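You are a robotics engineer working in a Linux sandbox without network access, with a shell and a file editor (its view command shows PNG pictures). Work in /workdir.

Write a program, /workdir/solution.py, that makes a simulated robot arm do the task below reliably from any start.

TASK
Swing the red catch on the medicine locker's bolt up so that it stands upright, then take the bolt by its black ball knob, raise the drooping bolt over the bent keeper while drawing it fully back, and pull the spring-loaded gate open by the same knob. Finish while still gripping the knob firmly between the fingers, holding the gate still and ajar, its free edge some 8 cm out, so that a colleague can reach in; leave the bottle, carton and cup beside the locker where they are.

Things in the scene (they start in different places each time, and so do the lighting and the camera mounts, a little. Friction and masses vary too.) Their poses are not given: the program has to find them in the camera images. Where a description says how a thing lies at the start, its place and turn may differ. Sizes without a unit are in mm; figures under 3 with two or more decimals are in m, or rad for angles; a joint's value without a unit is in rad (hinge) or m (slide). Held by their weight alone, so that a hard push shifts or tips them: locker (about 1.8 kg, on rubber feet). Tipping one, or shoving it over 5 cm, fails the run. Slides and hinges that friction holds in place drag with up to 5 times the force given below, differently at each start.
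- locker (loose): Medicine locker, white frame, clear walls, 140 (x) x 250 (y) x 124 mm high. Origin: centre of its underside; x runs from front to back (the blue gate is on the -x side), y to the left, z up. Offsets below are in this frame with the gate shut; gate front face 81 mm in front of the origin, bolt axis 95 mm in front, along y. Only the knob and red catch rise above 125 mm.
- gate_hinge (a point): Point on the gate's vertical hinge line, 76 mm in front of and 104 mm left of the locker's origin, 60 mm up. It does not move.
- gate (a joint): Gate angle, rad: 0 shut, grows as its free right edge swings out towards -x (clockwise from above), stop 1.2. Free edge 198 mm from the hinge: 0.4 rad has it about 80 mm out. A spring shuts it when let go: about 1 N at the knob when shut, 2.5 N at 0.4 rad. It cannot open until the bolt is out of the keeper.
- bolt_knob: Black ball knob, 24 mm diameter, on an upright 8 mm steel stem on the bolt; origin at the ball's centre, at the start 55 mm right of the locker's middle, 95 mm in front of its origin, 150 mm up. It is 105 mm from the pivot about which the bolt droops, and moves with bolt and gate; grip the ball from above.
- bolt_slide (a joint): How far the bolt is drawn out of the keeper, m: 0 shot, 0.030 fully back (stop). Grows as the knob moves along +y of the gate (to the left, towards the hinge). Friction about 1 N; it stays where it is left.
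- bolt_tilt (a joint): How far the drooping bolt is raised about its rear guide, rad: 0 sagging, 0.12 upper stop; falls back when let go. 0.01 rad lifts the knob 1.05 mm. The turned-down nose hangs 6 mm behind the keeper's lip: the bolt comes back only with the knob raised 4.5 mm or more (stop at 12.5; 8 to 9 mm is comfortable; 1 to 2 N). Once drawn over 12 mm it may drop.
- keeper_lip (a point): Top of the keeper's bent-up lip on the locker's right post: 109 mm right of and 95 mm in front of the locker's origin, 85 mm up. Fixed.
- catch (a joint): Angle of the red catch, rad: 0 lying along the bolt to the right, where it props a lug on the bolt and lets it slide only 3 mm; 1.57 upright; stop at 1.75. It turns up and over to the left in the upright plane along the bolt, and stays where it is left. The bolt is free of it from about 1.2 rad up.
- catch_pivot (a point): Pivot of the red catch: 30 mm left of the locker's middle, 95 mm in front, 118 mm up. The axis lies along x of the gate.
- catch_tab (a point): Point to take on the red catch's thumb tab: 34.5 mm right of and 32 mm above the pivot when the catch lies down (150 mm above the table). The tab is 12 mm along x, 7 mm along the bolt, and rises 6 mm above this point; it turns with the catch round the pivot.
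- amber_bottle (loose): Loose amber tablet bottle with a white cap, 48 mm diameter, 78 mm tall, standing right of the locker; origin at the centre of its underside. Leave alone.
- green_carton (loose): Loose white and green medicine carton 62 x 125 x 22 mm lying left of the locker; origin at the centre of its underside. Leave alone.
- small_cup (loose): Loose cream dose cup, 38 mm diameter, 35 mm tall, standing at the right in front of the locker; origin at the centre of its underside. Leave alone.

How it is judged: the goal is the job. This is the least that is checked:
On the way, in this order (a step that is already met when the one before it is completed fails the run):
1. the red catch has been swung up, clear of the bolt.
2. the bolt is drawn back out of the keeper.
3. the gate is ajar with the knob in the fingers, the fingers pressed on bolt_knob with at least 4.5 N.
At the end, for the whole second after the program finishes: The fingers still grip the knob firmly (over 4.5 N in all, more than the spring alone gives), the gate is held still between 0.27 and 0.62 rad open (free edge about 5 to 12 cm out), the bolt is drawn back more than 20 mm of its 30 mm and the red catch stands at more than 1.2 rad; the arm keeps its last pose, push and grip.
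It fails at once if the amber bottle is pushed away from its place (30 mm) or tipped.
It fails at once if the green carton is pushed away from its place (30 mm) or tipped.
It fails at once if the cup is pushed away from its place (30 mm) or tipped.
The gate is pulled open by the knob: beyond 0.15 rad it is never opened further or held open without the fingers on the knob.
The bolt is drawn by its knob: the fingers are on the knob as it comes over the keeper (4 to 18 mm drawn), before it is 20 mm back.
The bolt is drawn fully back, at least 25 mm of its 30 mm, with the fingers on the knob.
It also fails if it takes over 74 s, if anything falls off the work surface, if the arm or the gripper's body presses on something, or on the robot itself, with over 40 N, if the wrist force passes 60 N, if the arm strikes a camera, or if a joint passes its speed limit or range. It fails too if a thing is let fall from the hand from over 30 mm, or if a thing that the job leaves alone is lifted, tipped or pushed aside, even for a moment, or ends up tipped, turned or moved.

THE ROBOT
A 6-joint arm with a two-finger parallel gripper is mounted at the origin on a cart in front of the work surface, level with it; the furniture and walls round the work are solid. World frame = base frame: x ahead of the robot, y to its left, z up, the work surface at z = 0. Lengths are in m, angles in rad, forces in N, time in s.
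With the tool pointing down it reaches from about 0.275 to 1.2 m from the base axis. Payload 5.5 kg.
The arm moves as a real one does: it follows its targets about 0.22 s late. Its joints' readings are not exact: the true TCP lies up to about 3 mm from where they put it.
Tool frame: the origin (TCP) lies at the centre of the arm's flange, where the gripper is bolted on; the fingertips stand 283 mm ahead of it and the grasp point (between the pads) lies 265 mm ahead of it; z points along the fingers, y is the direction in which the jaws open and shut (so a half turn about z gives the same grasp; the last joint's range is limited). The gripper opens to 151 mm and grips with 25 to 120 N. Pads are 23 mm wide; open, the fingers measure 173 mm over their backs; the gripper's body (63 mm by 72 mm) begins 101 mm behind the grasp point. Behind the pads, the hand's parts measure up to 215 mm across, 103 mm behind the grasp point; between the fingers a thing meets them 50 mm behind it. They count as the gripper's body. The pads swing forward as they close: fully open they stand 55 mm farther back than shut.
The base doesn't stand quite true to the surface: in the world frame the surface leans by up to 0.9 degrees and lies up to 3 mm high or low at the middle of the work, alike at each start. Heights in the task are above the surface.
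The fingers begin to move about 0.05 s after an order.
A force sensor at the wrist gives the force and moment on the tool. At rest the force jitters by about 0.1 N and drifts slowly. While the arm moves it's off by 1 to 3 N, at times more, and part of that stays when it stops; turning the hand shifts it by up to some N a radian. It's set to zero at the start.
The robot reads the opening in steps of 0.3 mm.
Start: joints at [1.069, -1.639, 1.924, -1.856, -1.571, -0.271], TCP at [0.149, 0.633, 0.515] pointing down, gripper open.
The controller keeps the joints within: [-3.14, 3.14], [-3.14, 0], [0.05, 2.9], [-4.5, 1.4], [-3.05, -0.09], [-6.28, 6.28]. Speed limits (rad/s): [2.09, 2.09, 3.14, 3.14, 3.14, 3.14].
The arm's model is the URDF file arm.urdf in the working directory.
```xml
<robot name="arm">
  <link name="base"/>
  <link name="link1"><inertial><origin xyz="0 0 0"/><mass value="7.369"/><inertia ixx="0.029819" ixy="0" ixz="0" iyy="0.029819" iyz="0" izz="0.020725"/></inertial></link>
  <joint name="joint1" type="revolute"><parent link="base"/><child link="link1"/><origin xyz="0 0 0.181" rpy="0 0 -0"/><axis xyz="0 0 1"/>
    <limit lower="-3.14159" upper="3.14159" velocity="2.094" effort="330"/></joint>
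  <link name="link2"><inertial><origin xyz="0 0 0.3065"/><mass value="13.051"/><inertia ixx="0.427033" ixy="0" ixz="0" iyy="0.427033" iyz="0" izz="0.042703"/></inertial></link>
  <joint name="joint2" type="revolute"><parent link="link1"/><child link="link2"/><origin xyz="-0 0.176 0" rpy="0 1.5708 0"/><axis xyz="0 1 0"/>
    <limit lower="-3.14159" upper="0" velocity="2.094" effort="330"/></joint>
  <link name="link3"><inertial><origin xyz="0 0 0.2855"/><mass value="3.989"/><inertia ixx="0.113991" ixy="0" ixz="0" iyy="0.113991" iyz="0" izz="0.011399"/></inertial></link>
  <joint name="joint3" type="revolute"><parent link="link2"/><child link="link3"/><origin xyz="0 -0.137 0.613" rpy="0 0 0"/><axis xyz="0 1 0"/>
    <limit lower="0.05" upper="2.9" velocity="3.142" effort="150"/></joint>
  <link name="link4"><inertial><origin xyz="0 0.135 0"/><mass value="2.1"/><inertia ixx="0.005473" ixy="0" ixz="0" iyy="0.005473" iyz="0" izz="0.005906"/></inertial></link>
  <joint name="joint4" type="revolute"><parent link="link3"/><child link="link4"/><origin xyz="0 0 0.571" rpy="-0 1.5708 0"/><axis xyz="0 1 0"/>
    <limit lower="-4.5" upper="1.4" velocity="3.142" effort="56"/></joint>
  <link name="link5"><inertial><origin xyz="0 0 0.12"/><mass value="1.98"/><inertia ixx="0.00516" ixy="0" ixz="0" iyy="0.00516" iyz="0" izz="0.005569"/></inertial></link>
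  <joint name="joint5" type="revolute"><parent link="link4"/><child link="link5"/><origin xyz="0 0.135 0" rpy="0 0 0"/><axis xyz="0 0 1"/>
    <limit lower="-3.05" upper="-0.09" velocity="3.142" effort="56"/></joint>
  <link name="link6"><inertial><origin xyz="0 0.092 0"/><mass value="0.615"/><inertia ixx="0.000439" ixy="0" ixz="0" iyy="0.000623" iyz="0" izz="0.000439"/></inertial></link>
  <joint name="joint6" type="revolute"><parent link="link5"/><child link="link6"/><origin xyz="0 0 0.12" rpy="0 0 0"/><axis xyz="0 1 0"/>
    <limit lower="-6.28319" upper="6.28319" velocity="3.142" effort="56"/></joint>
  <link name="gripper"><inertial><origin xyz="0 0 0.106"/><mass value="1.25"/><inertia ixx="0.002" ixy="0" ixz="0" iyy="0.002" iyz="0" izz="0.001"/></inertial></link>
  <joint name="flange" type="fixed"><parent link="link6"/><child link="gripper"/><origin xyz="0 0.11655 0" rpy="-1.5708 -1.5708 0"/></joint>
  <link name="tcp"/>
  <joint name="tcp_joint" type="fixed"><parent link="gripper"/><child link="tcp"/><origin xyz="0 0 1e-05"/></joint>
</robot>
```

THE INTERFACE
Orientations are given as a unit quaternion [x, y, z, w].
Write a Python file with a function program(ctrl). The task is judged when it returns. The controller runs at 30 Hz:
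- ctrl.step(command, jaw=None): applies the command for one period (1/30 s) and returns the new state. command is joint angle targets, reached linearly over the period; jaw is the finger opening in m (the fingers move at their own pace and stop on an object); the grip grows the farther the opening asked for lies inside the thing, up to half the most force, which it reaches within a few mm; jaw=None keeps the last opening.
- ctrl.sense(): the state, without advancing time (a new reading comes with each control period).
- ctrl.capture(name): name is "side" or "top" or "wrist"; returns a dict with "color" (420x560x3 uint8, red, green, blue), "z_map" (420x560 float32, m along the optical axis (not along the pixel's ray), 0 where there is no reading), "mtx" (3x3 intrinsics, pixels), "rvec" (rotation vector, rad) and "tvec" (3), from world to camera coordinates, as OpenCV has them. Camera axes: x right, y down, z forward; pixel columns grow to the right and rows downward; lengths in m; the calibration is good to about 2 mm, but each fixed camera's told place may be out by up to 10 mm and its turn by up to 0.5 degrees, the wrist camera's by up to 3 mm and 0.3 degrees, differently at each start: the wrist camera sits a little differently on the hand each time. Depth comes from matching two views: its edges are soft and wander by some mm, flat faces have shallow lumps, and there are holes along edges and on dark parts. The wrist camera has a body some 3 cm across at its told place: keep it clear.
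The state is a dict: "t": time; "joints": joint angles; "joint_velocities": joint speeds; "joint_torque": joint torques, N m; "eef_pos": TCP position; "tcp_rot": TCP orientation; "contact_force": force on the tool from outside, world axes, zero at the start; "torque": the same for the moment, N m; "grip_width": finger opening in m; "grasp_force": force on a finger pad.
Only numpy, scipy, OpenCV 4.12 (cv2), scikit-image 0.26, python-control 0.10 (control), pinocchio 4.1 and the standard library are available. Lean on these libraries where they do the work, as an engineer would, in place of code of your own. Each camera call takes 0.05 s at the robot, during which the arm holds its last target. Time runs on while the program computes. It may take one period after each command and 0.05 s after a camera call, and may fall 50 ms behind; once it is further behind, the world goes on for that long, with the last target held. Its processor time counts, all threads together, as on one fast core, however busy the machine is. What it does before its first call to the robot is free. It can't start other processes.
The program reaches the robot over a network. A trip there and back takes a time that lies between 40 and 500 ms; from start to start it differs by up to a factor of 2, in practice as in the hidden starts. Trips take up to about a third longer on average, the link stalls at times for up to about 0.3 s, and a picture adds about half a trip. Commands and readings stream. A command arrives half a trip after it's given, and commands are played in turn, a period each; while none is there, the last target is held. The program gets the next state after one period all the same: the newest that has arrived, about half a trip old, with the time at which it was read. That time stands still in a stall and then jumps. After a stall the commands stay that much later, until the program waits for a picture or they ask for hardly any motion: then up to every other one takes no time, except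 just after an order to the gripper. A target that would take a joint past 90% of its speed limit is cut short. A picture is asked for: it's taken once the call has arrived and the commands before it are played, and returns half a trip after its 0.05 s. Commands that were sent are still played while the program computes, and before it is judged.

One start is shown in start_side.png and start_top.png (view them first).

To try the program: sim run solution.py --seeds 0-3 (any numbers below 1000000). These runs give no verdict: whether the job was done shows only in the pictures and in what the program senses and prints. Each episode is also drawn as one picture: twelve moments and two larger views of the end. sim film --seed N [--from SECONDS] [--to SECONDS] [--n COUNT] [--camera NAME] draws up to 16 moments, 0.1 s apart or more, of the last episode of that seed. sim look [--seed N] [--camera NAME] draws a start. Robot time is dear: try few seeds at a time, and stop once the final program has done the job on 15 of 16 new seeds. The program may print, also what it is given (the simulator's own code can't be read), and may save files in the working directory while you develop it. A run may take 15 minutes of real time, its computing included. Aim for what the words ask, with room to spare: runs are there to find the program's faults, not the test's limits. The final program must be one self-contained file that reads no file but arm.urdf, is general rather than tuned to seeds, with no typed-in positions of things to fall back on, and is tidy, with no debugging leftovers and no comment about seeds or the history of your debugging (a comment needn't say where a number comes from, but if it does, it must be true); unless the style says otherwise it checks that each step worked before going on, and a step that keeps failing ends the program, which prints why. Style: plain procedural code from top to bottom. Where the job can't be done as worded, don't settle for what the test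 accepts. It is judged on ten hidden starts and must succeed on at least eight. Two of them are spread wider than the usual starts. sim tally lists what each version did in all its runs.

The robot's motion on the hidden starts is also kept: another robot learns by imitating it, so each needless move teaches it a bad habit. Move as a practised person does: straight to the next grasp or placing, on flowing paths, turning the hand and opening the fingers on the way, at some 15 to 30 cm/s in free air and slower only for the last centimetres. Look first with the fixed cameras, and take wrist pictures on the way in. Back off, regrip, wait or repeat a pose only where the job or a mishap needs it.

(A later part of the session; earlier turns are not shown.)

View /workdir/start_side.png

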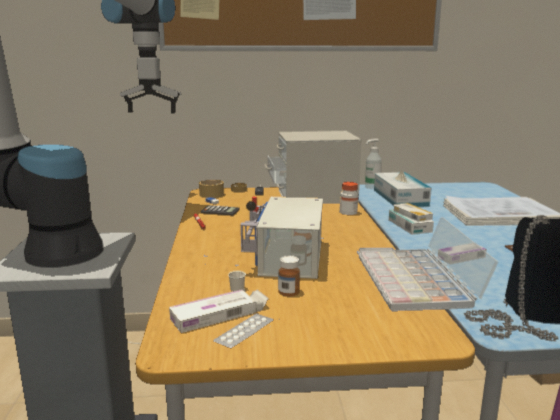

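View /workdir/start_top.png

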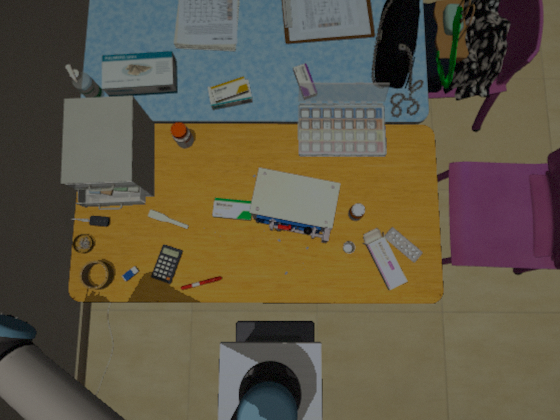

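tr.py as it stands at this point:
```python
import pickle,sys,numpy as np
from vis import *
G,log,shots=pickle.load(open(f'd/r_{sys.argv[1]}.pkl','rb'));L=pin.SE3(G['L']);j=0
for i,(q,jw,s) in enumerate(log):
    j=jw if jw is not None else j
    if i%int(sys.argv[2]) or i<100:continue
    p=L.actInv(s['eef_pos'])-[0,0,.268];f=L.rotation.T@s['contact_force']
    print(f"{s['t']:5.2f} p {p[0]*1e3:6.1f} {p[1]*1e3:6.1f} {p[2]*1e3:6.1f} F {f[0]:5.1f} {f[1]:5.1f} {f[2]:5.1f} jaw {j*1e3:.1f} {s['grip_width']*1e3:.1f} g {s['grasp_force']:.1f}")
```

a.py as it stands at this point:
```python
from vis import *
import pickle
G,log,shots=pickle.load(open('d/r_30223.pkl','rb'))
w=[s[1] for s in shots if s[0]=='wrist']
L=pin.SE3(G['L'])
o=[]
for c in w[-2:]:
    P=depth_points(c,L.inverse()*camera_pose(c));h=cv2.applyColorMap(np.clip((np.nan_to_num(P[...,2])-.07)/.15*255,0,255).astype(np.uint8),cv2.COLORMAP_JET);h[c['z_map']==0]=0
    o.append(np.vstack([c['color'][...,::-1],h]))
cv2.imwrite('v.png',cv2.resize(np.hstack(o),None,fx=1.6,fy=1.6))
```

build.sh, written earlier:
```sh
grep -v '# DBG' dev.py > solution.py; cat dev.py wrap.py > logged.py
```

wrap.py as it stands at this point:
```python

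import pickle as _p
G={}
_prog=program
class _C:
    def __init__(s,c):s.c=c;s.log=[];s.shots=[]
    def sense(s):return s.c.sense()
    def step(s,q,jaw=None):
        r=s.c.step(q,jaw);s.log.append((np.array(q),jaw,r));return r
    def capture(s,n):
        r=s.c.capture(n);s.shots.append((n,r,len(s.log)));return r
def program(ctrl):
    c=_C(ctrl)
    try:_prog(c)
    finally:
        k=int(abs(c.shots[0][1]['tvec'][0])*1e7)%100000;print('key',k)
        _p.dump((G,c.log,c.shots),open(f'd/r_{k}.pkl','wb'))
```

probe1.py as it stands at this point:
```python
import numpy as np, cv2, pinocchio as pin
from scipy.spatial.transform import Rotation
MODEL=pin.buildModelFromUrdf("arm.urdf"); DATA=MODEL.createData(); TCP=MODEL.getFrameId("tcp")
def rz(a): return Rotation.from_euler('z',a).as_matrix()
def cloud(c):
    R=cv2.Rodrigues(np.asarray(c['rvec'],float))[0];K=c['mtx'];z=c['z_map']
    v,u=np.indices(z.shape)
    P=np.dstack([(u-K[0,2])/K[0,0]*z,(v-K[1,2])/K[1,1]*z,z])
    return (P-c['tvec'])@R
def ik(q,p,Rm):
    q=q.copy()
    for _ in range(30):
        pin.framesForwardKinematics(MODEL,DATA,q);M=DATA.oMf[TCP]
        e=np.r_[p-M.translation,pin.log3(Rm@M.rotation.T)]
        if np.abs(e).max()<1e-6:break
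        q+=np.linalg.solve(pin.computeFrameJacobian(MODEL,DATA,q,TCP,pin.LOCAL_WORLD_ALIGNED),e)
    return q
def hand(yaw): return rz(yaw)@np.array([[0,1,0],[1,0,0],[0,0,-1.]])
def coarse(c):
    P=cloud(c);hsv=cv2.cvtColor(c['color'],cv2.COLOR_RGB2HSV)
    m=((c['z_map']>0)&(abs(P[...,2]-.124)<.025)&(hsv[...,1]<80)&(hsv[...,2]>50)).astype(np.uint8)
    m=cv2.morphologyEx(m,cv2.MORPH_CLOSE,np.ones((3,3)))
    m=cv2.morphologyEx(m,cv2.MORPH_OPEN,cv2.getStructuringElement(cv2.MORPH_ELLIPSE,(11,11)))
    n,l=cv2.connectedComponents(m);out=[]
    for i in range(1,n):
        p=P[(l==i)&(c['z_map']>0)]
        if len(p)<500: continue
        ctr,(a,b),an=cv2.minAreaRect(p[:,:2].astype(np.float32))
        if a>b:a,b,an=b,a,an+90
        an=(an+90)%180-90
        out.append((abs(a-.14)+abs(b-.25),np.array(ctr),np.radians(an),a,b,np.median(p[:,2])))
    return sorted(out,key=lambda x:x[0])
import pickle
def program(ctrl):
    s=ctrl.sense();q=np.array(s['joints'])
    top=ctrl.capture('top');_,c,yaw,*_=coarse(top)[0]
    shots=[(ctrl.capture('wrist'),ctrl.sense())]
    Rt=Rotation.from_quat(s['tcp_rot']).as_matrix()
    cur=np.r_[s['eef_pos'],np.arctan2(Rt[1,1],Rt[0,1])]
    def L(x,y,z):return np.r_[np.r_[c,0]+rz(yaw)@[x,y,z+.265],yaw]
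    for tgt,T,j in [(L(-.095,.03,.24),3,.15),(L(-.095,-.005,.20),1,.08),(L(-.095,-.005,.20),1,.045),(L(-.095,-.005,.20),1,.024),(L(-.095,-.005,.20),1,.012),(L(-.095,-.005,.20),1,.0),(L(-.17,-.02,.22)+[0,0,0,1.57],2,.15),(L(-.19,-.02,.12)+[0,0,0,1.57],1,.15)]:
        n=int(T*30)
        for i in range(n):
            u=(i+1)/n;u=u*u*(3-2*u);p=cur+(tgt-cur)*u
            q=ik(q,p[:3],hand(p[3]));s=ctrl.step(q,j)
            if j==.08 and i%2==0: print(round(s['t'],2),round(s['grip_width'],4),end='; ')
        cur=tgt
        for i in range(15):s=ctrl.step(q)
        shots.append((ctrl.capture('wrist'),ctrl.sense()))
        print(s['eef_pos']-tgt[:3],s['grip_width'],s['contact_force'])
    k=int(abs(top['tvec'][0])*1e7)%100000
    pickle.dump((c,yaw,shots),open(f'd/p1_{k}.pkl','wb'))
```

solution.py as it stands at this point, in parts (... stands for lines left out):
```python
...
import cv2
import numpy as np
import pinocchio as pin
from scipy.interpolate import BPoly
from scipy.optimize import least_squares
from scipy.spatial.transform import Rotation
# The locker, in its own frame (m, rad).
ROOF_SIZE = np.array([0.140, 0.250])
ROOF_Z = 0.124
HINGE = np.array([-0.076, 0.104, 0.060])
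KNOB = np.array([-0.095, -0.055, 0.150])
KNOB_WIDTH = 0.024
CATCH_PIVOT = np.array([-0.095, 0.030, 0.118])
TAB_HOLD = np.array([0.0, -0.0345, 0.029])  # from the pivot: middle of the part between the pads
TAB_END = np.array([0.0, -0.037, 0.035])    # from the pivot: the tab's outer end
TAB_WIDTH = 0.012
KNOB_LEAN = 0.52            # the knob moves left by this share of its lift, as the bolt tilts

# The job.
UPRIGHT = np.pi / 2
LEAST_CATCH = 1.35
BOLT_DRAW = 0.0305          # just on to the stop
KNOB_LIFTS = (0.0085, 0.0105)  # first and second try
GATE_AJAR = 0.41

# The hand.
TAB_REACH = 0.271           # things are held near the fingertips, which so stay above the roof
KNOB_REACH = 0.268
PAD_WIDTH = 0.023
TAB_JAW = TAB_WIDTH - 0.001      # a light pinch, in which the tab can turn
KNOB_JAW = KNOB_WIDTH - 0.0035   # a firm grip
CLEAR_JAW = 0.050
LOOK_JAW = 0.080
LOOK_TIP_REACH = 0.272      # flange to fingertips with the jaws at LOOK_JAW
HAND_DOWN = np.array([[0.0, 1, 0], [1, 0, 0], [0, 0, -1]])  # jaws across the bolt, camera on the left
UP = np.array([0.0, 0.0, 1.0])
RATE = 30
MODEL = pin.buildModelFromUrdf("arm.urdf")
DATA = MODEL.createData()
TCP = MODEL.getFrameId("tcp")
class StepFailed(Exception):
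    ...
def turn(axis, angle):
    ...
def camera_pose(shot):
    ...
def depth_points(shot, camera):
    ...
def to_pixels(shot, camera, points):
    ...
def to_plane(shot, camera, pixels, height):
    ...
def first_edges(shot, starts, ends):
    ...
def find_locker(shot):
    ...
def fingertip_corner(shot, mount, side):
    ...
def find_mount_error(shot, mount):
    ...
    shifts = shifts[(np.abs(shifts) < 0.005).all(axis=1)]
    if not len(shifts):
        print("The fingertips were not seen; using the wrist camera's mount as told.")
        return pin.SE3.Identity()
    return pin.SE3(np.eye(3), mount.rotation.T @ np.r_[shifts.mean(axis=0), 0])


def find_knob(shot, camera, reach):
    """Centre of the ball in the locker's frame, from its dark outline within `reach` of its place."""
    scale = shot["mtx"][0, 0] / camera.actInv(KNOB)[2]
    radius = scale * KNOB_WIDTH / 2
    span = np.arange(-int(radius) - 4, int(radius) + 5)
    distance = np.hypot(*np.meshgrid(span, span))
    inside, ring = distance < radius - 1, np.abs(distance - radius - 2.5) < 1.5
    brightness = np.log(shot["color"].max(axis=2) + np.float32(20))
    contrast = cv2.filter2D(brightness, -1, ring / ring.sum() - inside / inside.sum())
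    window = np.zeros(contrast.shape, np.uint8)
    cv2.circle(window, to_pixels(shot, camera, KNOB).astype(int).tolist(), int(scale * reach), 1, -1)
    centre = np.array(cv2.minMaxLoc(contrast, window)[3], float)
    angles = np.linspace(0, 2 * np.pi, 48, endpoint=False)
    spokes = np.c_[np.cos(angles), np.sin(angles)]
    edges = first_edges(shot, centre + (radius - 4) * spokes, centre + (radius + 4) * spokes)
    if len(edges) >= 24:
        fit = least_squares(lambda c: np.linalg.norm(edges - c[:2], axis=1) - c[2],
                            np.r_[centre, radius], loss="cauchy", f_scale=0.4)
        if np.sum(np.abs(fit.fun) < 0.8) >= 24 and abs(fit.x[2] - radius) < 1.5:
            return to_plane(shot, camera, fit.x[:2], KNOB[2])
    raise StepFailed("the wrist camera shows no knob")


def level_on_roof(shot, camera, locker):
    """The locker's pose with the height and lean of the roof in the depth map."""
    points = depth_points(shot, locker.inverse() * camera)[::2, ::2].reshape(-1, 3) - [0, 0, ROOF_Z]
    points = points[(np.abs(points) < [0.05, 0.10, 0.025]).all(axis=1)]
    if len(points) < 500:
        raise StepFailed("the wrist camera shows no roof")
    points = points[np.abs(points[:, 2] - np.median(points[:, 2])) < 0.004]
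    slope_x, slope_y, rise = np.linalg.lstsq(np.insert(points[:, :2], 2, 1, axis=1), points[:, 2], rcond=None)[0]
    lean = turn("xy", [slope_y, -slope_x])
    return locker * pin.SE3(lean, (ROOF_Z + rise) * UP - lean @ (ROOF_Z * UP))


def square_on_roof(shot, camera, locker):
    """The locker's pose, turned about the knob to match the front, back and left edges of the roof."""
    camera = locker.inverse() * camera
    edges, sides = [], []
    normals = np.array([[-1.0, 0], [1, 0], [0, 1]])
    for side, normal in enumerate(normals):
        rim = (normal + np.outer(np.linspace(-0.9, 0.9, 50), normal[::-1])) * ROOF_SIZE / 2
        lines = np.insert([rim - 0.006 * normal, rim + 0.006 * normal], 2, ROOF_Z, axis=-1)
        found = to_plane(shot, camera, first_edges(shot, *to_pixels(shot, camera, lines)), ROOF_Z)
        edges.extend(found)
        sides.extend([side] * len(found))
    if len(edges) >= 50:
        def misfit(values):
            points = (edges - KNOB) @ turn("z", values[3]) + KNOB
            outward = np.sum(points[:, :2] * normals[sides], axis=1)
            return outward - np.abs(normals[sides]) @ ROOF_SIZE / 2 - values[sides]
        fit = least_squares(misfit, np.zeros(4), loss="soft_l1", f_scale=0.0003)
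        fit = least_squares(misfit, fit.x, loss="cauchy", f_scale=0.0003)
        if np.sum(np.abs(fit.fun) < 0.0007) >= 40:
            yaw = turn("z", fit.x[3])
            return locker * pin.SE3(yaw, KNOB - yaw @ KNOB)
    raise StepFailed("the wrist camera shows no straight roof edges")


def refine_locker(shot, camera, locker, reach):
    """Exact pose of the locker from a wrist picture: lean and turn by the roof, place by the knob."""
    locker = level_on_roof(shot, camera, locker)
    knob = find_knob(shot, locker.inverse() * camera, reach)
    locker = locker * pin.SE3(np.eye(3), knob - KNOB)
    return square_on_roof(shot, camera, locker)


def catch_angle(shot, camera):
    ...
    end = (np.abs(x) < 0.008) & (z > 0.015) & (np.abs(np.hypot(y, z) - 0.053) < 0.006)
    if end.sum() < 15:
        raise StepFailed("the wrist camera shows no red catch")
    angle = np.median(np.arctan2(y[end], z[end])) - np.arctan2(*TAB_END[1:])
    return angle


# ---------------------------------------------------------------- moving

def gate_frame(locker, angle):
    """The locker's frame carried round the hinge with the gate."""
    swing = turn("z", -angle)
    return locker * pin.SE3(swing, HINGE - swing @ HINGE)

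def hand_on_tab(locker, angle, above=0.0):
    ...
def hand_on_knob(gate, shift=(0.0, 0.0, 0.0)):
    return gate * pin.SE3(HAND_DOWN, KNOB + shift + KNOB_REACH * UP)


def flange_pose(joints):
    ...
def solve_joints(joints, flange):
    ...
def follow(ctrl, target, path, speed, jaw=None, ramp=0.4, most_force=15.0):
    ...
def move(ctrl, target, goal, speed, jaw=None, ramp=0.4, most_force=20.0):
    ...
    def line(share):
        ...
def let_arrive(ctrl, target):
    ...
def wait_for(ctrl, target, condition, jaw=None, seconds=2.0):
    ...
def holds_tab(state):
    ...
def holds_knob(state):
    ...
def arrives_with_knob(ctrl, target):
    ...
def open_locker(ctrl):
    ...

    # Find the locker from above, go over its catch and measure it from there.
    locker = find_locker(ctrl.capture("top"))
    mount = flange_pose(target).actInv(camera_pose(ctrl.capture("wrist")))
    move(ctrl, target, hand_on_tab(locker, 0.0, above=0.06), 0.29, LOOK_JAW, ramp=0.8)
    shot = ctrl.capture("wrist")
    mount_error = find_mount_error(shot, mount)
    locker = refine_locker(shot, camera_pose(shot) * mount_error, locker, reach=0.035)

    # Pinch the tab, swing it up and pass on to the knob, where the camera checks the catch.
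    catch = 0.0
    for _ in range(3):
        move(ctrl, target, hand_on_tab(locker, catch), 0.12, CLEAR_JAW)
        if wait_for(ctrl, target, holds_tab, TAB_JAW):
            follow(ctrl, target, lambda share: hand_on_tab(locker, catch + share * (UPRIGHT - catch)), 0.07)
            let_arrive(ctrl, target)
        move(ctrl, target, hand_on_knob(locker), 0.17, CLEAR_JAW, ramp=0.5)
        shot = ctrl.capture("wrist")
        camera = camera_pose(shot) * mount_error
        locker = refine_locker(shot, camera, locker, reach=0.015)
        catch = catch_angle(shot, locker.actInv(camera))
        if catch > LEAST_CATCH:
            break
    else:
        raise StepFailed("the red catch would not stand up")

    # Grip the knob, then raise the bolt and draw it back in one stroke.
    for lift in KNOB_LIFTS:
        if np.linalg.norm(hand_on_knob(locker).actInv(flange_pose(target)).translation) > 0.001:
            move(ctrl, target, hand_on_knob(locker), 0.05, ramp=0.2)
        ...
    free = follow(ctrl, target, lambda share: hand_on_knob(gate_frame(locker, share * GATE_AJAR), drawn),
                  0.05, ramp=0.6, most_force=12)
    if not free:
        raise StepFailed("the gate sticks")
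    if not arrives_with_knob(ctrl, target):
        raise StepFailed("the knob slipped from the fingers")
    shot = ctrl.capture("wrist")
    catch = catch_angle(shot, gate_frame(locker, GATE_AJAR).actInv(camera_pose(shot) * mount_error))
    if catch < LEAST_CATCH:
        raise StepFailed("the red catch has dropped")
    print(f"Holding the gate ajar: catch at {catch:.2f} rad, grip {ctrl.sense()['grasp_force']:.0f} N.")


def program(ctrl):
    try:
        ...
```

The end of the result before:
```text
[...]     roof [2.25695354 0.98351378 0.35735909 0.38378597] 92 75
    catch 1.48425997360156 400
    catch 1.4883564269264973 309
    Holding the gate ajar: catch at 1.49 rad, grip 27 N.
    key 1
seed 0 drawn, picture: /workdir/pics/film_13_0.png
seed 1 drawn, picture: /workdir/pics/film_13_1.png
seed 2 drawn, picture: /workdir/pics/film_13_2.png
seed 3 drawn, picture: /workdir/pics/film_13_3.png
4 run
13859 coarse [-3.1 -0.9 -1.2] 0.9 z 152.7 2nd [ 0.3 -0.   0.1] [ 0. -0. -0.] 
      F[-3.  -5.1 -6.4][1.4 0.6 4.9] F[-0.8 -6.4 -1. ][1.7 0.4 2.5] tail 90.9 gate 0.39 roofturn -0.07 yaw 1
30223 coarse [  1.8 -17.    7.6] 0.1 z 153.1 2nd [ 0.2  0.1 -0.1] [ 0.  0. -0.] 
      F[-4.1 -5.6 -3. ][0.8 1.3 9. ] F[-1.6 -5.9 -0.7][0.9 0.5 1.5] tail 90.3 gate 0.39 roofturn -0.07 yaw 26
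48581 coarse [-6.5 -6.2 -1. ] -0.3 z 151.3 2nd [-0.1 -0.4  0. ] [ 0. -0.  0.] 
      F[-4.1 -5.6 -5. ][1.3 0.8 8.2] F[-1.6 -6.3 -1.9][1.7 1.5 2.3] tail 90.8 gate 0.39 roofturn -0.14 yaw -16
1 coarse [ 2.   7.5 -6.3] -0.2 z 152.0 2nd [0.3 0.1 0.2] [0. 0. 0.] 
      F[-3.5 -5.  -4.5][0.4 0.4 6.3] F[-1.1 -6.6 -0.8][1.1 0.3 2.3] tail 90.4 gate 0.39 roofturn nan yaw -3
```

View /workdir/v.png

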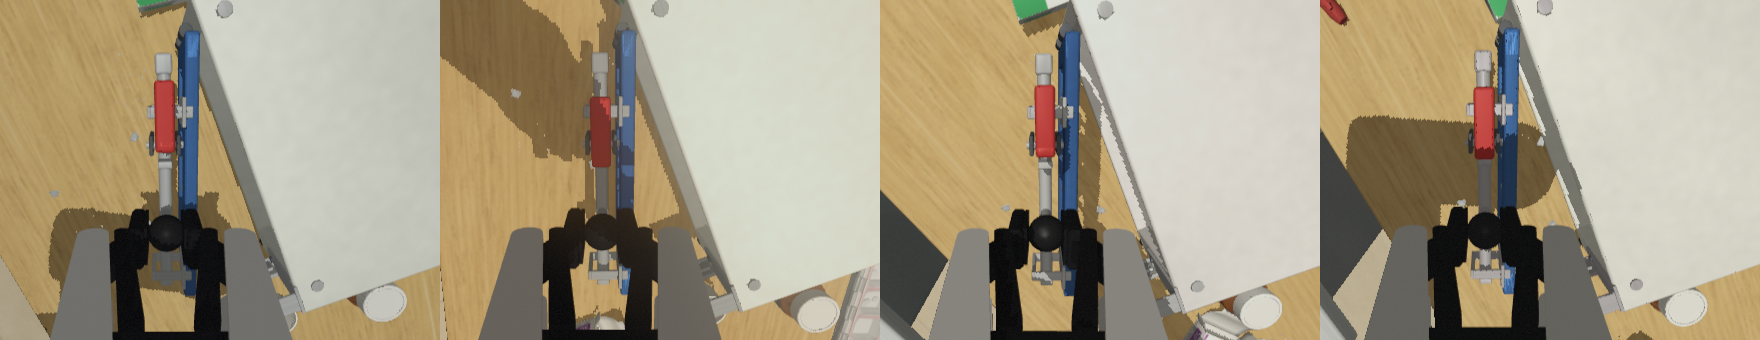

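```bash
cd /workdir; python3 tr.py 30223 3; python3 tr.py 13859 3 | sed -n 10,50p; cat > a.py <<'E'
from solution import *
import pickle
for k in (13859,30223,48581,1):
    G,log,shots=pickle.load(open(f'd/r_{k}.pkl','rb'));L=pin.SE3(G['L2'])
    err=find_mount_error(shots[2][1],flange_pose(log[0][0]).actInv(camera_pose(shots[1][1])))
    c=shots[2][1];print('start',catch_angle(c,L.actInv(camera_pose(c)*err)))
    c=shots[3][1];P=depth_points(c,L.actInv(camera_pose(c)*err));p=P[(abs(P[...,0]+.095)<.003)&(P[...,2]>.145)&(P[...,1]>0)]
    q=p[(p[:,1]>.032)&(p[:,1]<.056)]
    print(p[:,1].min(),p[:,1].max(),1.57-np.polyfit(q[:,1],q[:,2],1)[0],q[:,2].mean())
E
python3 a.py
```

```text
 4.23 p  -92.9   86.2  208.4 F   1.0  -0.6  -0.5 jaw 80.0 80.0 g 0.0
 4.32 p  -93.6   65.4  207.1 F   1.4  -0.8  -0.3 jaw 80.0 80.0 g 0.0
 4.92 p  -95.9    9.4  203.2 F   0.9   0.6  -0.0 jaw 50.0 80.0 g 0.0
 5.03 p  -95.9    9.0  203.2 F   1.0   0.5   0.0 jaw 50.0 80.0 g 0.0
 5.13 p  -95.9    8.8  203.2 F   1.2   0.6   0.1 jaw 50.0 80.0 g 0.0
 5.22 p  -95.9    8.7  203.2 F   1.0   0.5   0.0 jaw 50.0 78.6 g 0.0
 5.31 p  -95.9    8.7  203.1 F   1.0   0.7   0.0 jaw 50.0 65.8 g 0.0
 5.43 p  -95.9    8.3  201.8 F   1.1   0.5   0.4 jaw 50.0 50.2 g 0.0
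 5.53 p  -95.8    7.2  197.7 F   1.2   0.6   1.0 jaw 50.0 50.0 g 0.0
 5.62 p  -95.6    5.5  191.1 F   0.9   1.1   0.5 jaw 50.0 50.0 g 0.0
 5.72 p  -95.5    3.2  181.6 F   0.9   0.9  -0.0 jaw 11.0 50.0 g 0.0
 5.83 p  -95.2    0.4  170.5 F   1.1   0.5  -0.0 jaw 11.0 50.0 g 0.0
 5.93 p  -95.1   -1.8  161.4 F   1.0   0.4  -0.7 jaw 11.0 50.0 g 0.0
 6.03 p  -95.1   -3.2  155.4 F   0.7   0.1  -0.1 jaw 11.0 50.0 g 0.0
 6.13 p  -95.0   -3.9  152.3 F   1.3   0.6  -0.4 jaw 11.0 39.7 g 0.0
 6.24 p  -95.0   -4.3  150.9 F   0.9   0.6  -0.0 jaw 11.0 22.4 g 0.0
 6.34 p  -95.0   -4.4  150.4 F   0.3   1.7   2.6 jaw 11.0 11.3 g 9.8
 6.42 p  -95.0   -4.5  150.3 F   0.3   1.8   3.5 jaw 11.0 11.3 g 10.5
 6.53 p  -95.0   -4.5  150.2 F  -0.0   1.6   3.7 jaw 11.0 11.3 g 10.5
 6.62 p  -95.0   -4.5  150.2 F   0.1   2.1   4.0 jaw 11.0 11.3 g 10.5
 6.74 p  -95.0   -4.5  150.2 F  -0.1   1.9   4.0 jaw 11.0 11.3 g 10.5
 6.82 p  -95.0   -4.5  150.3 F   0.2   0.7   2.0 jaw 11.0 11.3 g 10.3
 6.94 p  -95.0   -3.7  151.0 F   1.3  -2.6  -3.0 jaw 11.0 11.3 g 9.9
 7.03 p  -95.0   -2.1  152.6 F   1.0  -2.9  -2.6 jaw 11.0 11.3 g 10.0
 7.12 p  -95.0    1.4  155.6 F   0.9  -2.7  -1.8 jaw 11.0 11.3 g 9.9
 7.23 p  -95.0    6.6  159.1 F   0.3  -3.8  -2.0 jaw 11.0 11.3 g 9.9
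 7.33 p  -95.0   11.8  161.8 F  -0.3  -4.1  -0.6 jaw 11.0 11.3 g 9.9
 7.43 p  -94.9   18.5  164.2 F  -0.3  -4.2   1.1 jaw 11.0 11.3 g 10.0
 7.53 p  -94.9   25.0  165.5 F  -1.3  -4.5   2.1 jaw 11.0 11.3 g 10.2
 7.64 p  -94.9   32.2  165.8 F  -2.2  -4.1   4.7 jaw 11.0 11.3 g 10.5
 7.72 p  -94.9   37.8  165.2 F  -2.2  -3.6   6.5 jaw 11.0 11.3 g 10.8
 7.83 p  -94.9   44.8  163.4 F  -3.1  -1.4   8.7 jaw 11.0 11.3 g 11.2
 7.94 p  -94.9   50.9  160.7 F  -2.7  -0.7   9.0 jaw 11.0 11.3 g 11.4
 8.04 p  -94.9   54.8  158.5 F  -2.7   0.1   7.3 jaw 50.0 11.3 g 11.4
 8.12 p  -95.0   56.8  157.3 F  -1.8  -0.3   6.5 jaw 50.0 11.3 g 11.4
 8.23 p  -95.0   58.0  156.5 F  -1.7  -0.3   5.7 jaw 50.0 11.3 g 11.3
 8.33 p  -95.0   58.6  156.0 F   0.9   0.7  -0.0 jaw 50.0 16.3 g 0.0
 8.44 p  -95.0   58.6  155.6 F   0.8   0.9   0.1 jaw 50.0 33.7 g 0.0
 8.53 p  -95.0   57.3  155.5 F   0.8   1.3   0.3 jaw 50.0 48.4 g 0.0
 8.63 p  -95.0   52.7  155.2 F   0.9   1.8   0.1 jaw 50.0 50.0 g 0.0
 8.74 p  -94.9   43.0  154.8 F   0.9   1.0  -0.4 jaw 50.0 50.0 g 0.0
 8.83 p  -94.8   31.4  154.3 F   1.1   0.7   0.2 jaw 50.0 50.0 g 0.0
 8.94 p  -94.7   15.6  153.6 F   0.5   1.1  -0.4 jaw 50.0 50.0 g 0.0
 9.03 p  -94.7    1.3  152.9 F   0.9   0.3  -0.3 jaw 50.0 50.0 g 0.0
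 9.65 p  -95.0  -54.0  150.1 F   1.0   0.4   0.0 jaw 20.5 50.0 g 0.0
 9.73 p  -95.0  -54.5  150.0 F   1.1   0.6   0.2 jaw 20.5 50.0 g 0.0
 9.84 p  -95.0  -54.8  150.0 F   1.0   0.7   0.3 jaw 20.5 50.0 g 0.0
 9.94 p  -95.0  -54.9  150.0 F   0.9   0.8   0.0 jaw 20.5 50.0 g 0.0
10.04 p  -95.0  -55.0  150.0 F   1.0   0.4  -0.0 jaw 20.5 35.8 g 0.0
10.14 p  -95.0  -55.0  150.0 F   0.9  -0.5   1.2 jaw 20.5 21.6 g 23.8
10.23 p  -95.0  -55.0  150.1 F   1.0   0.4   0.9 jaw 20.5 21.3 g 27.4
10.34 p  -95.0  -55.0  150.1 F   1.2   0.5   0.8 jaw 20.5 21.3 g 27.4
10.45 p  -95.0  -55.0  150.1 F   1.2   0.5   0.9 jaw 20.5 21.3 g 27.4
10.54 p  -94.9  -55.0  150.1 F   0.9   0.3   0.9 jaw 20.5 21.3 g 27.3
10.63 p  -94.9  -55.0  150.1 F   0.9   0.1   0.7 jaw 20.5 21.3 g 27.3
10.72 p  -94.8  -54.8  150.5 F   0.7  -0.7   0.0 jaw 20.5 21.3 g 27.3
10.84 p  -94.8  -54.1  151.8 F   0.7  -1.2  -0.4 jaw 20.5 21.3 g 27.3
10.94 p  -94.7  -53.0  153.9 F   0.9  -1.6   0.2 jaw 20.5 21.3 g 27.3
11.03 p  -94.7  -51.2  155.8 F   0.6  -1.9   0.1 jaw 20.5 21.3 g 27.3
11.14 p  -94.7  -48.4  157.3 F   0.8  -1.9  -0.5 jaw 20.5 21.3 g 27.3
11.23 p  -94.7  -45.5  158.0 F   0.5  -1.8  -0.2 jaw 20.5 21.3 g 27.3
11.34 p  -94.7  -41.9  158.3 F   0.7  -1.5  -0.4 jaw 20.5 21.3 g 27.3
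11.43 p  -94.7  -38.8  158.5 F   0.2  -1.9  -0.6 jaw 20.5 21.3 g 27.3
11.54 p  -94.7  -35.1  158.6 F   0.2  -1.9  -0.3 jaw 20.5 21.3 g 27.3
11.63 p  -94.7  -31.9  158.6 F   0.3  -1.8  -0.4 jaw 20.5 21.3 g 27.3
11.73 p  -94.7  -28.5  158.6 F   0.6  -2.1  -0.6 jaw 20.5 21.3 g 27.3
11.83 p  -94.7  -25.3  158.6 F   0.6  -1.8  -0.1 jaw 20.5 21.3 g 27.3
11.94 p  -94.7  -22.6  158.6 F   0.6  -1.8  -0.3 jaw 20.5 21.3 g 27.3
12.04 p  -94.7  -21.3  158.6 F   0.9  -1.9  -0.4 jaw 20.5 21.3 g 27.3
12.13 p  -94.7  -20.7  158.6 F   0.5  -1.7  -0.6 jaw 20.5 21.3 g 27.3
12.24 p  -94.7  -20.4  158.6 F   0.5  -2.5   0.1 jaw 20.5 21.3 g 27.3
12.34 p  -94.7  -20.3  158.7 F   0.5  -2.8  -0.1 jaw 20.5 21.3 g 27.3
12.44 p  -94.8  -20.2  158.7 F   0.7  -3.0   0.3 jaw 20.5 21.3 g 27.3
12.53 p  -95.0  -20.2  158.7 F   0.8  -3.1   0.3 jaw 20.5 21.3 g 27.3
12.63 p  -95.9  -20.1  158.8 F   1.6  -3.1   0.8 jaw 20.5 21.3 g 27.3
12.74 p  -98.0  -19.7  158.8 F   1.1  -3.6   0.9 jaw 20.5 21.3 g 27.4
12.84 p -101.2  -19.1  158.8 F   2.0  -3.3   0.5 jaw 20.5 21.3 g 27.4
12.93 p -104.8  -18.2  158.8 F   2.0  -3.6   0.8 jaw 20.5 21.3 g 27.4
13.03 p -109.3  -17.1  158.9 F   1.2  -3.7   1.1 jaw 20.5 21.3 g 27.4
13.15 p -114.6  -15.4  158.9 F   1.1  -3.7   1.2 jaw 20.5 21.3 g 27.4
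13.24 p -118.9  -14.0  158.9 F   1.4  -4.5   1.0 jaw 20.5 21.3 g 27.4
13.34 p -123.5  -12.2  159.0 F   1.1  -4.9   0.8 jaw 20.5 21.3 g 27.4
13.44 p -128.0  -10.2  159.0 F  -0.3  -5.0   0.9 jaw 20.5 21.3 g 27.4
13.54 p -132.4   -8.1  159.0 F  -0.1  -5.0   1.3 jaw 20.5 21.3 g 27.4
13.64 p -136.2   -6.1  159.0 F  -0.0  -5.2   1.0 jaw 20.5 21.3 g 27.4
13.74 p -139.0   -4.5  159.0 F  -0.2  -5.5   1.5 jaw 20.5 21.3 g 27.4
 5.19 p  -91.9   -5.9  187.2 F  -0.8  -0.7  -0.1 jaw 50.0 50.0 g 0.0
 5.29 p  -92.7   -5.5  176.8 F  -0.3  -0.3  -0.1 jaw 50.0 50.0 g 0.0
 5.39 p  -93.5   -5.2  166.6 F  -0.9   0.5  -0.7 jaw 11.0 50.0 g 0.0
 5.47 p  -94.1   -4.9  159.7 F  -0.8   0.1  -0.6 jaw 11.0 50.0 g 0.0
 5.59 p  -94.7   -4.7  153.8 F  -1.1   0.3  -0.5 jaw 11.0 46.3 g 0.0
 5.69 p  -94.9   -4.6  151.6 F  -0.6   0.0  -0.1 jaw 11.0 30.2 g 0.0
 5.79 p  -94.9   -4.5  150.7 F  -0.5  -0.2   0.1 jaw 11.0 14.5 g 0.0
 5.89 p  -94.9   -4.6  150.5 F  -2.2  -0.3   4.0 jaw 11.0 11.3 g 11.6
 5.99 p  -94.9   -4.6  150.4 F  -2.3   0.0   4.7 jaw 11.0 11.3 g 11.7
 6.09 p  -94.9   -4.6  150.4 F  -2.4  -0.4   5.3 jaw 11.0 11.3 g 11.7
 6.19 p  -94.9   -4.4  150.4 F  -2.2  -1.2   3.4 jaw 11.0 11.3 g 11.5
 6.29 p  -95.0   -3.9  150.9 F  -1.0  -3.3  -1.4 jaw 11.0 11.3 g 11.1
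 6.39 p  -95.0   -2.0  152.5 F   0.3  -2.5  -3.8 jaw 11.0 11.3 g 10.9
 6.48 p  -95.0    1.1  155.0 F   0.2  -1.6  -5.0 jaw 11.0 11.3 g 10.6
 6.59 p  -95.0    6.3  158.4 F   0.4  -1.5  -6.0 jaw 11.0 11.3 g 10.2
 6.69 p  -95.0   12.0  161.3 F   0.9  -2.0  -5.0 jaw 11.0 11.3 g 9.9
 6.79 p  -95.0   18.1  163.5 F  -0.5  -3.0  -4.1 jaw 11.0 11.3 g 9.7
 6.89 p  -95.0   24.6  164.8 F  -1.3  -3.7  -1.3 jaw 11.0 11.3 g 9.6
 6.98 p  -95.0   30.8  165.2 F  -2.1  -3.5  -0.0 jaw 11.0 11.3 g 9.6
 7.09 p  -94.9   38.0  164.6 F  -3.2  -3.1   1.5 jaw 11.0 11.3 g 9.7
 7.19 p  -95.0   44.4  162.9 F  -3.2  -2.9   2.4 jaw 11.0 11.3 g 9.7
 7.29 p  -95.0   50.2  160.5 F  -3.4  -2.8   1.3 jaw 11.0 11.3 g 9.7
 7.39 p  -95.0   54.4  158.2 F  -2.7  -3.2   1.1 jaw 11.0 11.3 g 9.6
 7.49 p  -95.0   56.8  156.7 F  -2.1  -4.0  -0.0 jaw 50.0 11.3 g 9.5
 7.59 p  -95.0   58.0  156.0 F  -2.0  -4.5  -0.6 jaw 50.0 11.3 g 9.5
 7.68 p  -95.0   58.5  155.7 F  -0.8   0.4  -0.1 jaw 50.0 13.9 g 0.0
 7.79 p  -95.0   58.6  155.6 F  -0.5   0.4  -0.2 jaw 50.0 31.0 g 0.0
 7.89 p  -95.0   57.5  155.5 F  -0.3   0.9   0.2 jaw 50.0 46.8 g 0.0
 7.99 p  -95.0   53.2  155.2 F  -1.2   0.6  -0.1 jaw 50.0 50.0 g 0.0
 8.08 p  -94.9   45.6  154.9 F  -0.5   1.2   0.1 jaw 50.0 50.0 g 0.0
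 8.19 p  -94.8   32.5  154.2 F  -0.7   1.1   0.3 jaw 50.0 50.0 g 0.0
 8.28 p  -94.7   19.3  153.6 F  -0.3   0.4  -0.3 jaw 50.0 50.0 g 0.0
 8.39 p  -94.7    2.6  152.8 F  -0.7  -0.0   0.6 jaw 50.0 50.0 g 0.0
 8.49 p  -94.6  -13.3  152.0 F  -0.7   0.2   0.3 jaw 50.0 50.0 g 0.0
 8.59 p  -94.6  -28.1  151.3 F  -0.6  -0.5  -0.5 jaw 50.0 50.0 g 0.0
 9.02 p  -95.0  -54.0  150.0 F  -0.7  -0.0   0.2 jaw 20.5 50.0 g 0.0
 9.11 p  -95.0  -54.5  150.0 F  -0.9  -0.1   0.0 jaw 20.5 50.0 g 0.0
 9.22 p  -95.0  -54.8  150.0 F  -0.8  -0.2  -0.1 jaw 20.5 38.4 g 0.0
 9.31 p  -95.0  -54.9  150.0 F   0.1  -0.2  -0.0 jaw 20.5 23.7 g 0.7
 9.42 p  -95.0  -55.0  150.1 F  -0.3  -0.0   0.6 jaw 20.5 21.3 g 27.4
 9.45 p  -95.0  -55.0  150.1 F  -0.3   0.0   0.7 jaw 20.5 21.3 g 27.4
start 0.29868583772748336
0.029767564 0.072972424 1.6781222483487501 0.1546967
start 0.12610631831218
0.020433355 0.063805245 1.4191834438341622 0.15866272
start 0.3306749607231429
0.027984915 0.07026695 1.6053797650104054 0.15548733
start 0.23347513164944078
0.025173122 0.067725606 1.5249525151260024 0.15677407
```

```bash
cd /workdir; cat > a.py <<'E'
from solution import *
import pickle,matplotlib;matplotlib.use('Agg');import matplotlib.pyplot as plt
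f,ax=plt.subplots(3,4,figsize=(20,15))
for n,k in enumerate((13859,30223,48581,1)):
    G,log,shots=pickle.load(open(f'd/r_{k}.pkl','rb'));L=pin.SE3(G['L2'])
    err=find_mount_error(shots[2][1],flange_pose(log[0][0]).actInv(camera_pose(shots[1][1])))
    for i in (2,3):
        c=shots[i][1];P=depth_points(c,L.actInv(camera_pose(c)*err))-CATCH_PIVOT
        r,g,b=cv2.split(c['color'].astype(float));red=r-2*g+b>25
        p=P[(abs(P[...,0])<.005)&red]*1e3;ax[0,n].plot(p[:,1],p[:,2],'.',ms=2)
    ax[0,n].axis([-50,50,-20,60]);ax[0,n].grid();ax[0,n].set_aspect(1)
    ax[1,n].imshow(shots[2][1]['color'][120:260,230:340])
for n,k in enumerate((13859,30223)):
    c,yaw,sh=pickle.load(open(f'd/p1_{k}.pkl','rb'));ax[2,n].imshow(sh[7][0]['color'][220:320,260:370])
ax[2,2].imshow(r-2*g+b);ax[2,3].imshow(red)
plt.tight_layout();plt.savefig('v.png',dpi=80)
E
python3 a.py
```

View /workdir/v.png

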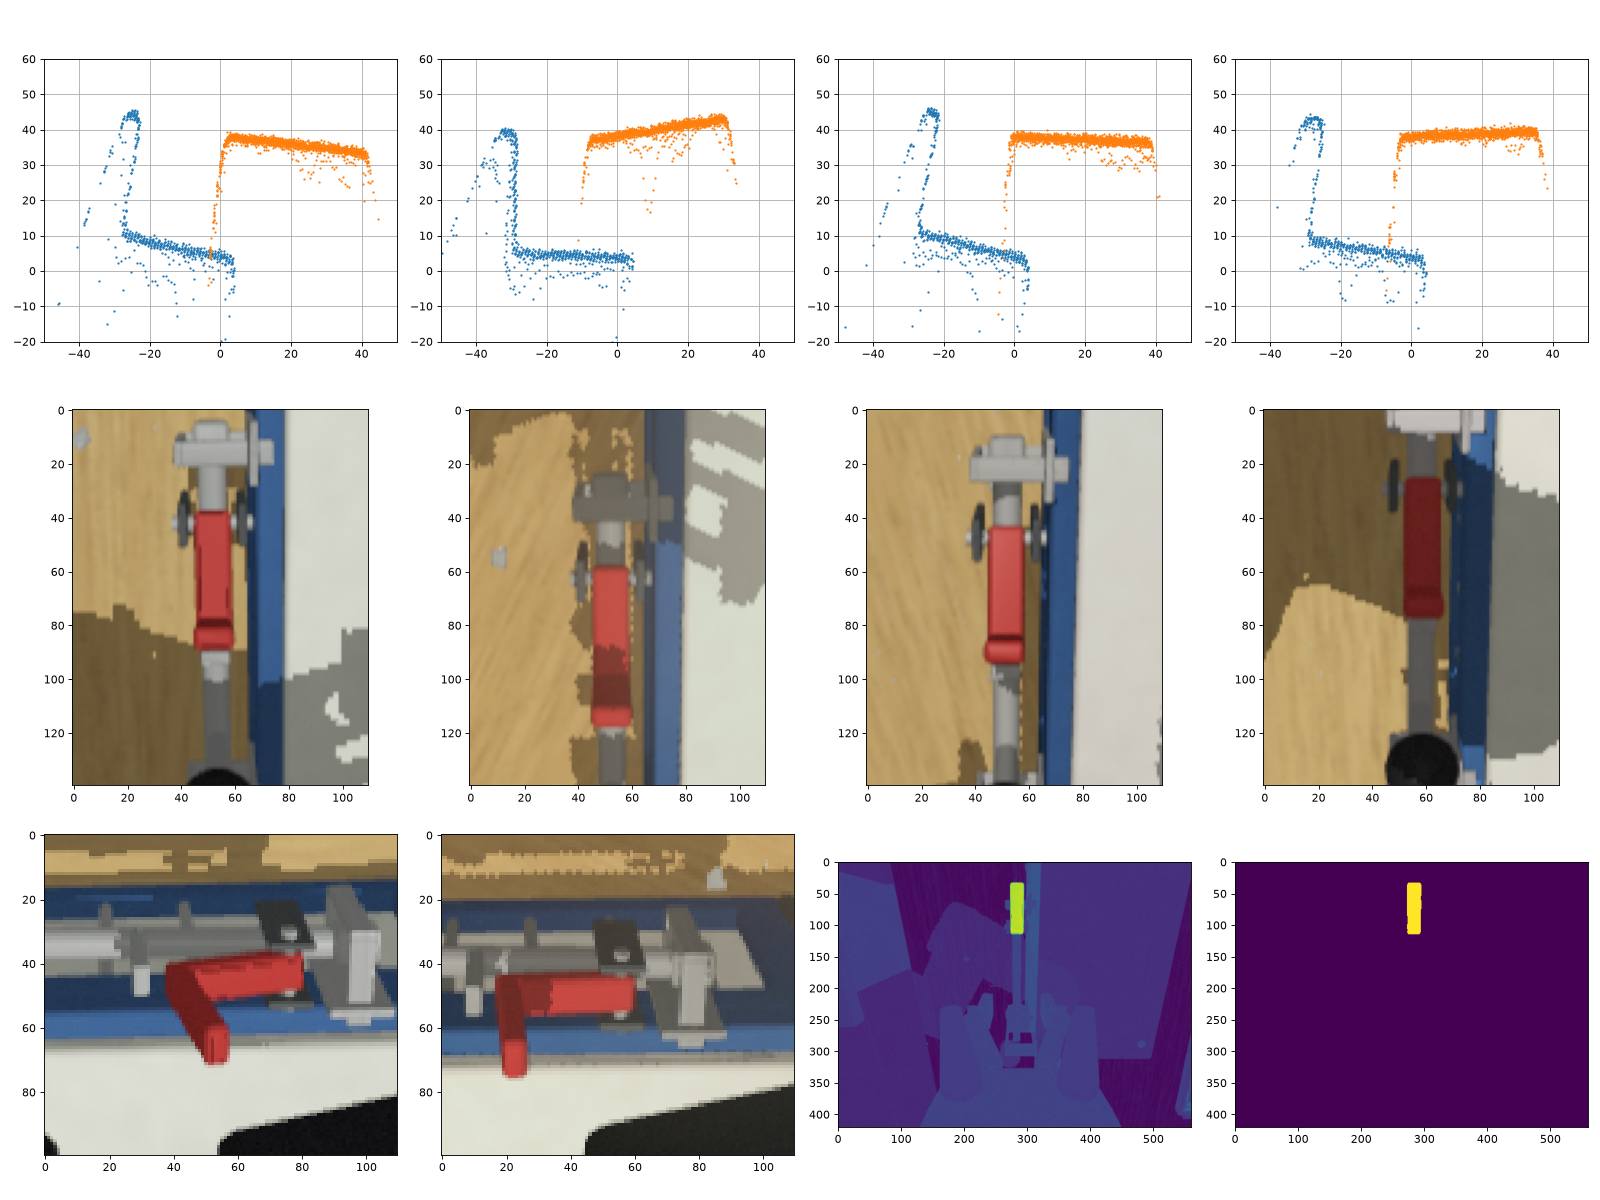

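```bash
cd /workdir; python3 - <<'E'
s=open('dev.py').read()
def rep(a,b):
    global s
    assert a in s,a
    s=s.replace(a,b)
a=s.index('TAB_HOLD =');b=s.index('TAB_WIDTH =')
s=s[:a]+'''CATCH_BOXES = np.array([[[-0.017, 0.0], [0.021, 0.004]],        # arm and tab of the lying catch:
                        [[-0.0345, 0.017], [0.0035, 0.021]]])   # y-z centre from the pivot, half size
TAB_HOLD = np.array([0.0, -0.0385, 0.032])  # from the pivot: where the tab turns between the pads
'''+s[b:]
a=s.index('TAB_REACH =');b=s.index('PAD_WIDTH =')
s=s[:a]+'HOLD_REACH = 0.268          # a little beyond the grasp point, to keep the fingertips above the roof\n'+s[b:]
rep('TAB_REACH','HOLD_REACH');rep('KNOB_REACH','HOLD_REACH')
rep('BOLT_DRAW = 0.0305          # just on to the stop','BOLT_DRAW = 0.030')
rep('LEAST_CATCH = 1.35','LEAST_CATCH = 1.4')
a=s.index('def refine_locker');b=s.index('# ---------------------------------------------------------------- moving')
s=s[:a]+'''def catch_angle(shot, camera, gate):
    """Angle of the red catch: the one at which its L shape best fits the red depth points."""
    red, green, blue = cv2.split(shot["color"].astype(np.int16))
    points = depth_points(shot, gate.actInv(camera))[(red > green + 15) & (red + blue > 2 * green + 15)]
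    points = points[(np.abs(points - CATCH_PIVOT) < [0.007, 0.06, 0.06]).all(axis=1)] - CATCH_PIVOT
    points = points[::len(points) // 300 + 1]
    angles = np.arange(0.0, 1.8, 0.01)
    lying = (points @ turn("x", -angles[:, None]))[..., None, 1:]
    off_surface = np.abs((np.abs(lying - CATCH_BOXES[:, 0]) - CATCH_BOXES[:, 1]).max(axis=3).min(axis=2))
    best = np.argmin(np.minimum(off_surface, 0.003).sum(axis=1))
    print("catch", angles[best], len(points), np.sum(off_surface[best] < 0.002))  # DBG
    if np.sum(off_surface[best] < 0.002) < 40:
        raise StepFailed("the wrist camera shows no red catch")
    return angles[best]


def gap_behind(shot, camera, gate):
    """Whether there is open space behind the gate, where the roof lies when it is shut."""
    points = depth_points(shot, gate.actInv(camera))[::2, ::2]
    return (np.abs(points - [-0.060, 0.015, ROOF_Z]) < [0.006, 0.015, 0.004]).all(axis=2).sum() < 40


'''+s[b:]
rep('''def find_knob(shot, camera, reach):
    """Centre of the ball in the locker's frame, from its dark outline within `reach` of its place."""
''','''def centre_on_knob(shot, camera, locker, reach):
    """The locker's pose, shifted by up to `reach` to match the dark outline of the ball."""
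    camera = locker.actInv(camera)
''')
rep('return to_plane(shot, camera, fit.x[:2], KNOB[2])','return locker * pin.SE3(np.eye(3), to_plane(shot, camera, fit.x[:2], KNOB[2]) - KNOB)')
rep('locker.inverse() * camera','locker.actInv(camera)')
rep('''    locker = refine_locker(shot, camera_pose(shot) * mount_error, locker, reach=0.035)
''','''    camera = camera_pose(shot) * mount_error
    locker = level_on_roof(shot, camera, locker)
    locker = centre_on_knob(shot, camera, locker, reach=0.035)
    locker = square_on_roof(shot, camera, locker)
    catch = catch_angle(shot, camera, locker)
''')
rep('    catch = 0.0\n','')
rep('refine_locker','centre_on_knob')
rep('catch_angle(shot, locker.actInv(camera))','catch_angle(shot, camera, locker)')
rep('''    catch = catch_angle(shot, gate_frame(locker, GATE_AJAR).actInv(camera_pose(shot) * mount_error))
    if catch < LEAST_CATCH:''','''    camera, gate = camera_pose(shot) * mount_error, gate_frame(locker, GATE_AJAR)
    if not gap_behind(shot, camera, gate):
        raise StepFailed("the locker came round with the gate")
    catch = catch_angle(shot, camera, gate)
    if catch < LEAST_CATCH:''')
open('dev.py','w').write(s)
E
sh build.sh; cat > a.py <<'E'
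from dev import *
import pickle,time
for k in (13859,30223,48581,1):
    G,log,shots=pickle.load(open(f'd/r_{k}.pkl','rb'));L=pin.SE3(G['L2'])
    err=find_mount_error(shots[2][1],flange_pose(log[0][0]).actInv(camera_pose(shots[1][1])))
    for i in (2,3,4):
        c=shots[i][1];g=gate_frame(L,.41*(i==4));t=time.time();catch_angle(c,camera_pose(c)*err,g);print(time.time()-t,gap_behind(c,camera_pose(c)*err,g))
E
python3 a.py && sim run logged.py --seeds 4-7 | tee out.txt; python3 ev.py
```

View /workdir/v.png

```text
shifts [ 1.53  0.14  1.02 -0.18]
catch 0.22 229 186
0.010648488998413086 False
catch 1.69 298 263
0.01146245002746582 False
catch 1.7 285 258
0.011086225509643555 True
shifts [0.87 2.79 0.35 2.73]
catch 0.05 249 199
0.009877920150756836 False
catch 1.42 280 239
0.009985208511352539 False
catch 1.42 274 237
0.009806156158447266 True
shifts [ 1.07 -0.13  1.69  0.1 ]
catch 0.24 226 183
0.0077228546142578125 False
catch 1.62 281 244
0.008516073226928711 False
catch 1.61 272 235
0.008560895919799805 True
shifts [-0.4   0.86 -0.4   0.45]
catch 0.16 223 182
0.008716344833374023 False
catch 1.53 294 258
0.010217666625976562 False
catch 1.53 271 229
0.009621143341064453 True
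seed 4: ran (15.33 s)
  peaks (forces smoothed over 0.04 s; joint_speed as a share of its limit): {'wrist_N': 7.41, 'joint_speed': 0.32}
  printed:
    shifts [-1.72  0.12 -2.15  1.11]
    knob [299.83857123 263.30123083  14.37951977] 14.460957614569898 44
    roof [1.87446513 1.07437546 1.94393442 9.341289  ] 146 130
    catch 0.24 243 199
    knob [283.41239274 239.62749682  18.48799492] 18.56615981511381 46
    catch 1.57 292 260
    catch 1.56 280 239
    Holding the gate ajar: catch at 1.56 rad, grip 29 N.
    key 22440
seed 5: ran (15.04 s)
  peaks (forces smoothed over 0.04 s; joint_speed as a share of its limit): {'wrist_N': 6.38, 'joint_speed': 0.3}
  printed:
    shifts [-3.19 -0.29 -3.03  0.11]
    knob [292.68101488 263.40874524  14.24301706] 14.453803994747085 44
    roof [1.93336849 0.87088707 1.70674749 8.18291745] 145 135
    catch 0.09 251 206
    knob [284.82648478 238.01254896  18.41764918] 18.5965515157685 43
    catch 1.58 285 249
    catch 1.58 277 238
    Holding the gate ajar: catch at 1.58 rad, grip 28 N.
    key 47690
seed 6: ran (15.12 s)
  peaks (forces smoothed over 0.04 s; joint_speed as a share of its limit): {'wrist_N': 6.47, 'joint_speed': 0.36}
  printed:
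    shifts [ 0.34  0.18  0.22 -0.57]
    knob [289.08681933 258.90944661  13.70070813] 13.86106870074911 46
    roof [  1.84959243   0.25470781   1.39412952 -11.0330151 ] 140 126
    catch 0.23 210 165
    knob [284.91600511 242.71305071  18.3101671 ] 18.50612385048383 45
    catch 1.52 279 244
    catch 1.52 265 227
    Holding the gate ajar: catch at 1.52 rad, grip 26 N.
    key 83513
seed 7: ran (14.54 s)
  peaks (forces smoothed over 0.04 s; joint_speed as a share of its limit): {'wrist_N': 10.19, 'joint_speed': 0.28}
  printed:
    shifts [-0.32  1.47 -0.27  1.14]
    knob [288.50213761 258.82556932  14.03691196] 14.219462582508307 47
    roof [ 1.83568737  0.63878279  1.25359337 -4.49053564] 149 131
    catch 0.24 222 188
    knob [282.36467172 241.48760959  18.30159326] 18.518796979586817 46
    catch 1.52 286 253
    catch 1.51 280 244
    Holding the gate ajar: catch at 1.51 rad, grip 27 N.
    key 12499
seed 4 drawn, picture: /workdir/pics/film_17_4.png
seed 5 drawn, picture: /workdir/pics/film_17_5.png
seed 6 drawn, picture: /workdir/pics/film_17_6.png
seed 7 drawn, picture: /workdir/pics/film_17_7.png
4 run
22440 coarse [10.1 -2.8  6.3] 0.5 z 149.1 2nd [ 0.1 -0.   0. ] [-0.  0.  0.] 
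      F[-2.8 -6.3 -2. ][0.5 0.  6.2] F[-2.1 -4.4 -1. ][0.8 0.4 1.4] tail 90.7 gate 0.39 roofturn nan yaw -17
47690 coarse [ 2.5 -1.8  6.6] 0.5 z 150.1 2nd [ 0.3 -0.1 -0. ] [-0. -0.  0.] 
      F[-4.5 -5.6 -1.4][0.3 0.4 5.4] F[-1.5 -6.4 -1.5][1.5 0.2 1.3] tail 90.9 gate 0.39 roofturn -0.17 yaw -6
83513 coarse [ 1.6  2.  -5. ] -0.6 z 156.2 2nd [ 0.2  0.  -0. ] [ 0.  0. -0.] 
      F[-2.4 -6.2 -1.6][0.5 0.4 5.1] F[-0.6 -3.5 -1.1][2.2 0.5 1. ] tail 90.7 gate 0.39 roofturn -0.08 yaw 4
12499 coarse [-0.6 -1.5  0.9] -0.3 z 152.6 2nd [ 0.1  0.2 -0. ] [ 0. -0. -0.] 
      F[-2.5 -9.3 -0.6][1.  0.2 9.1] F[-1.3 -7.2 -0.4][1.  0.2 1.9] tail 90.2 gate 0.40 roofturn nan yaw -39
```

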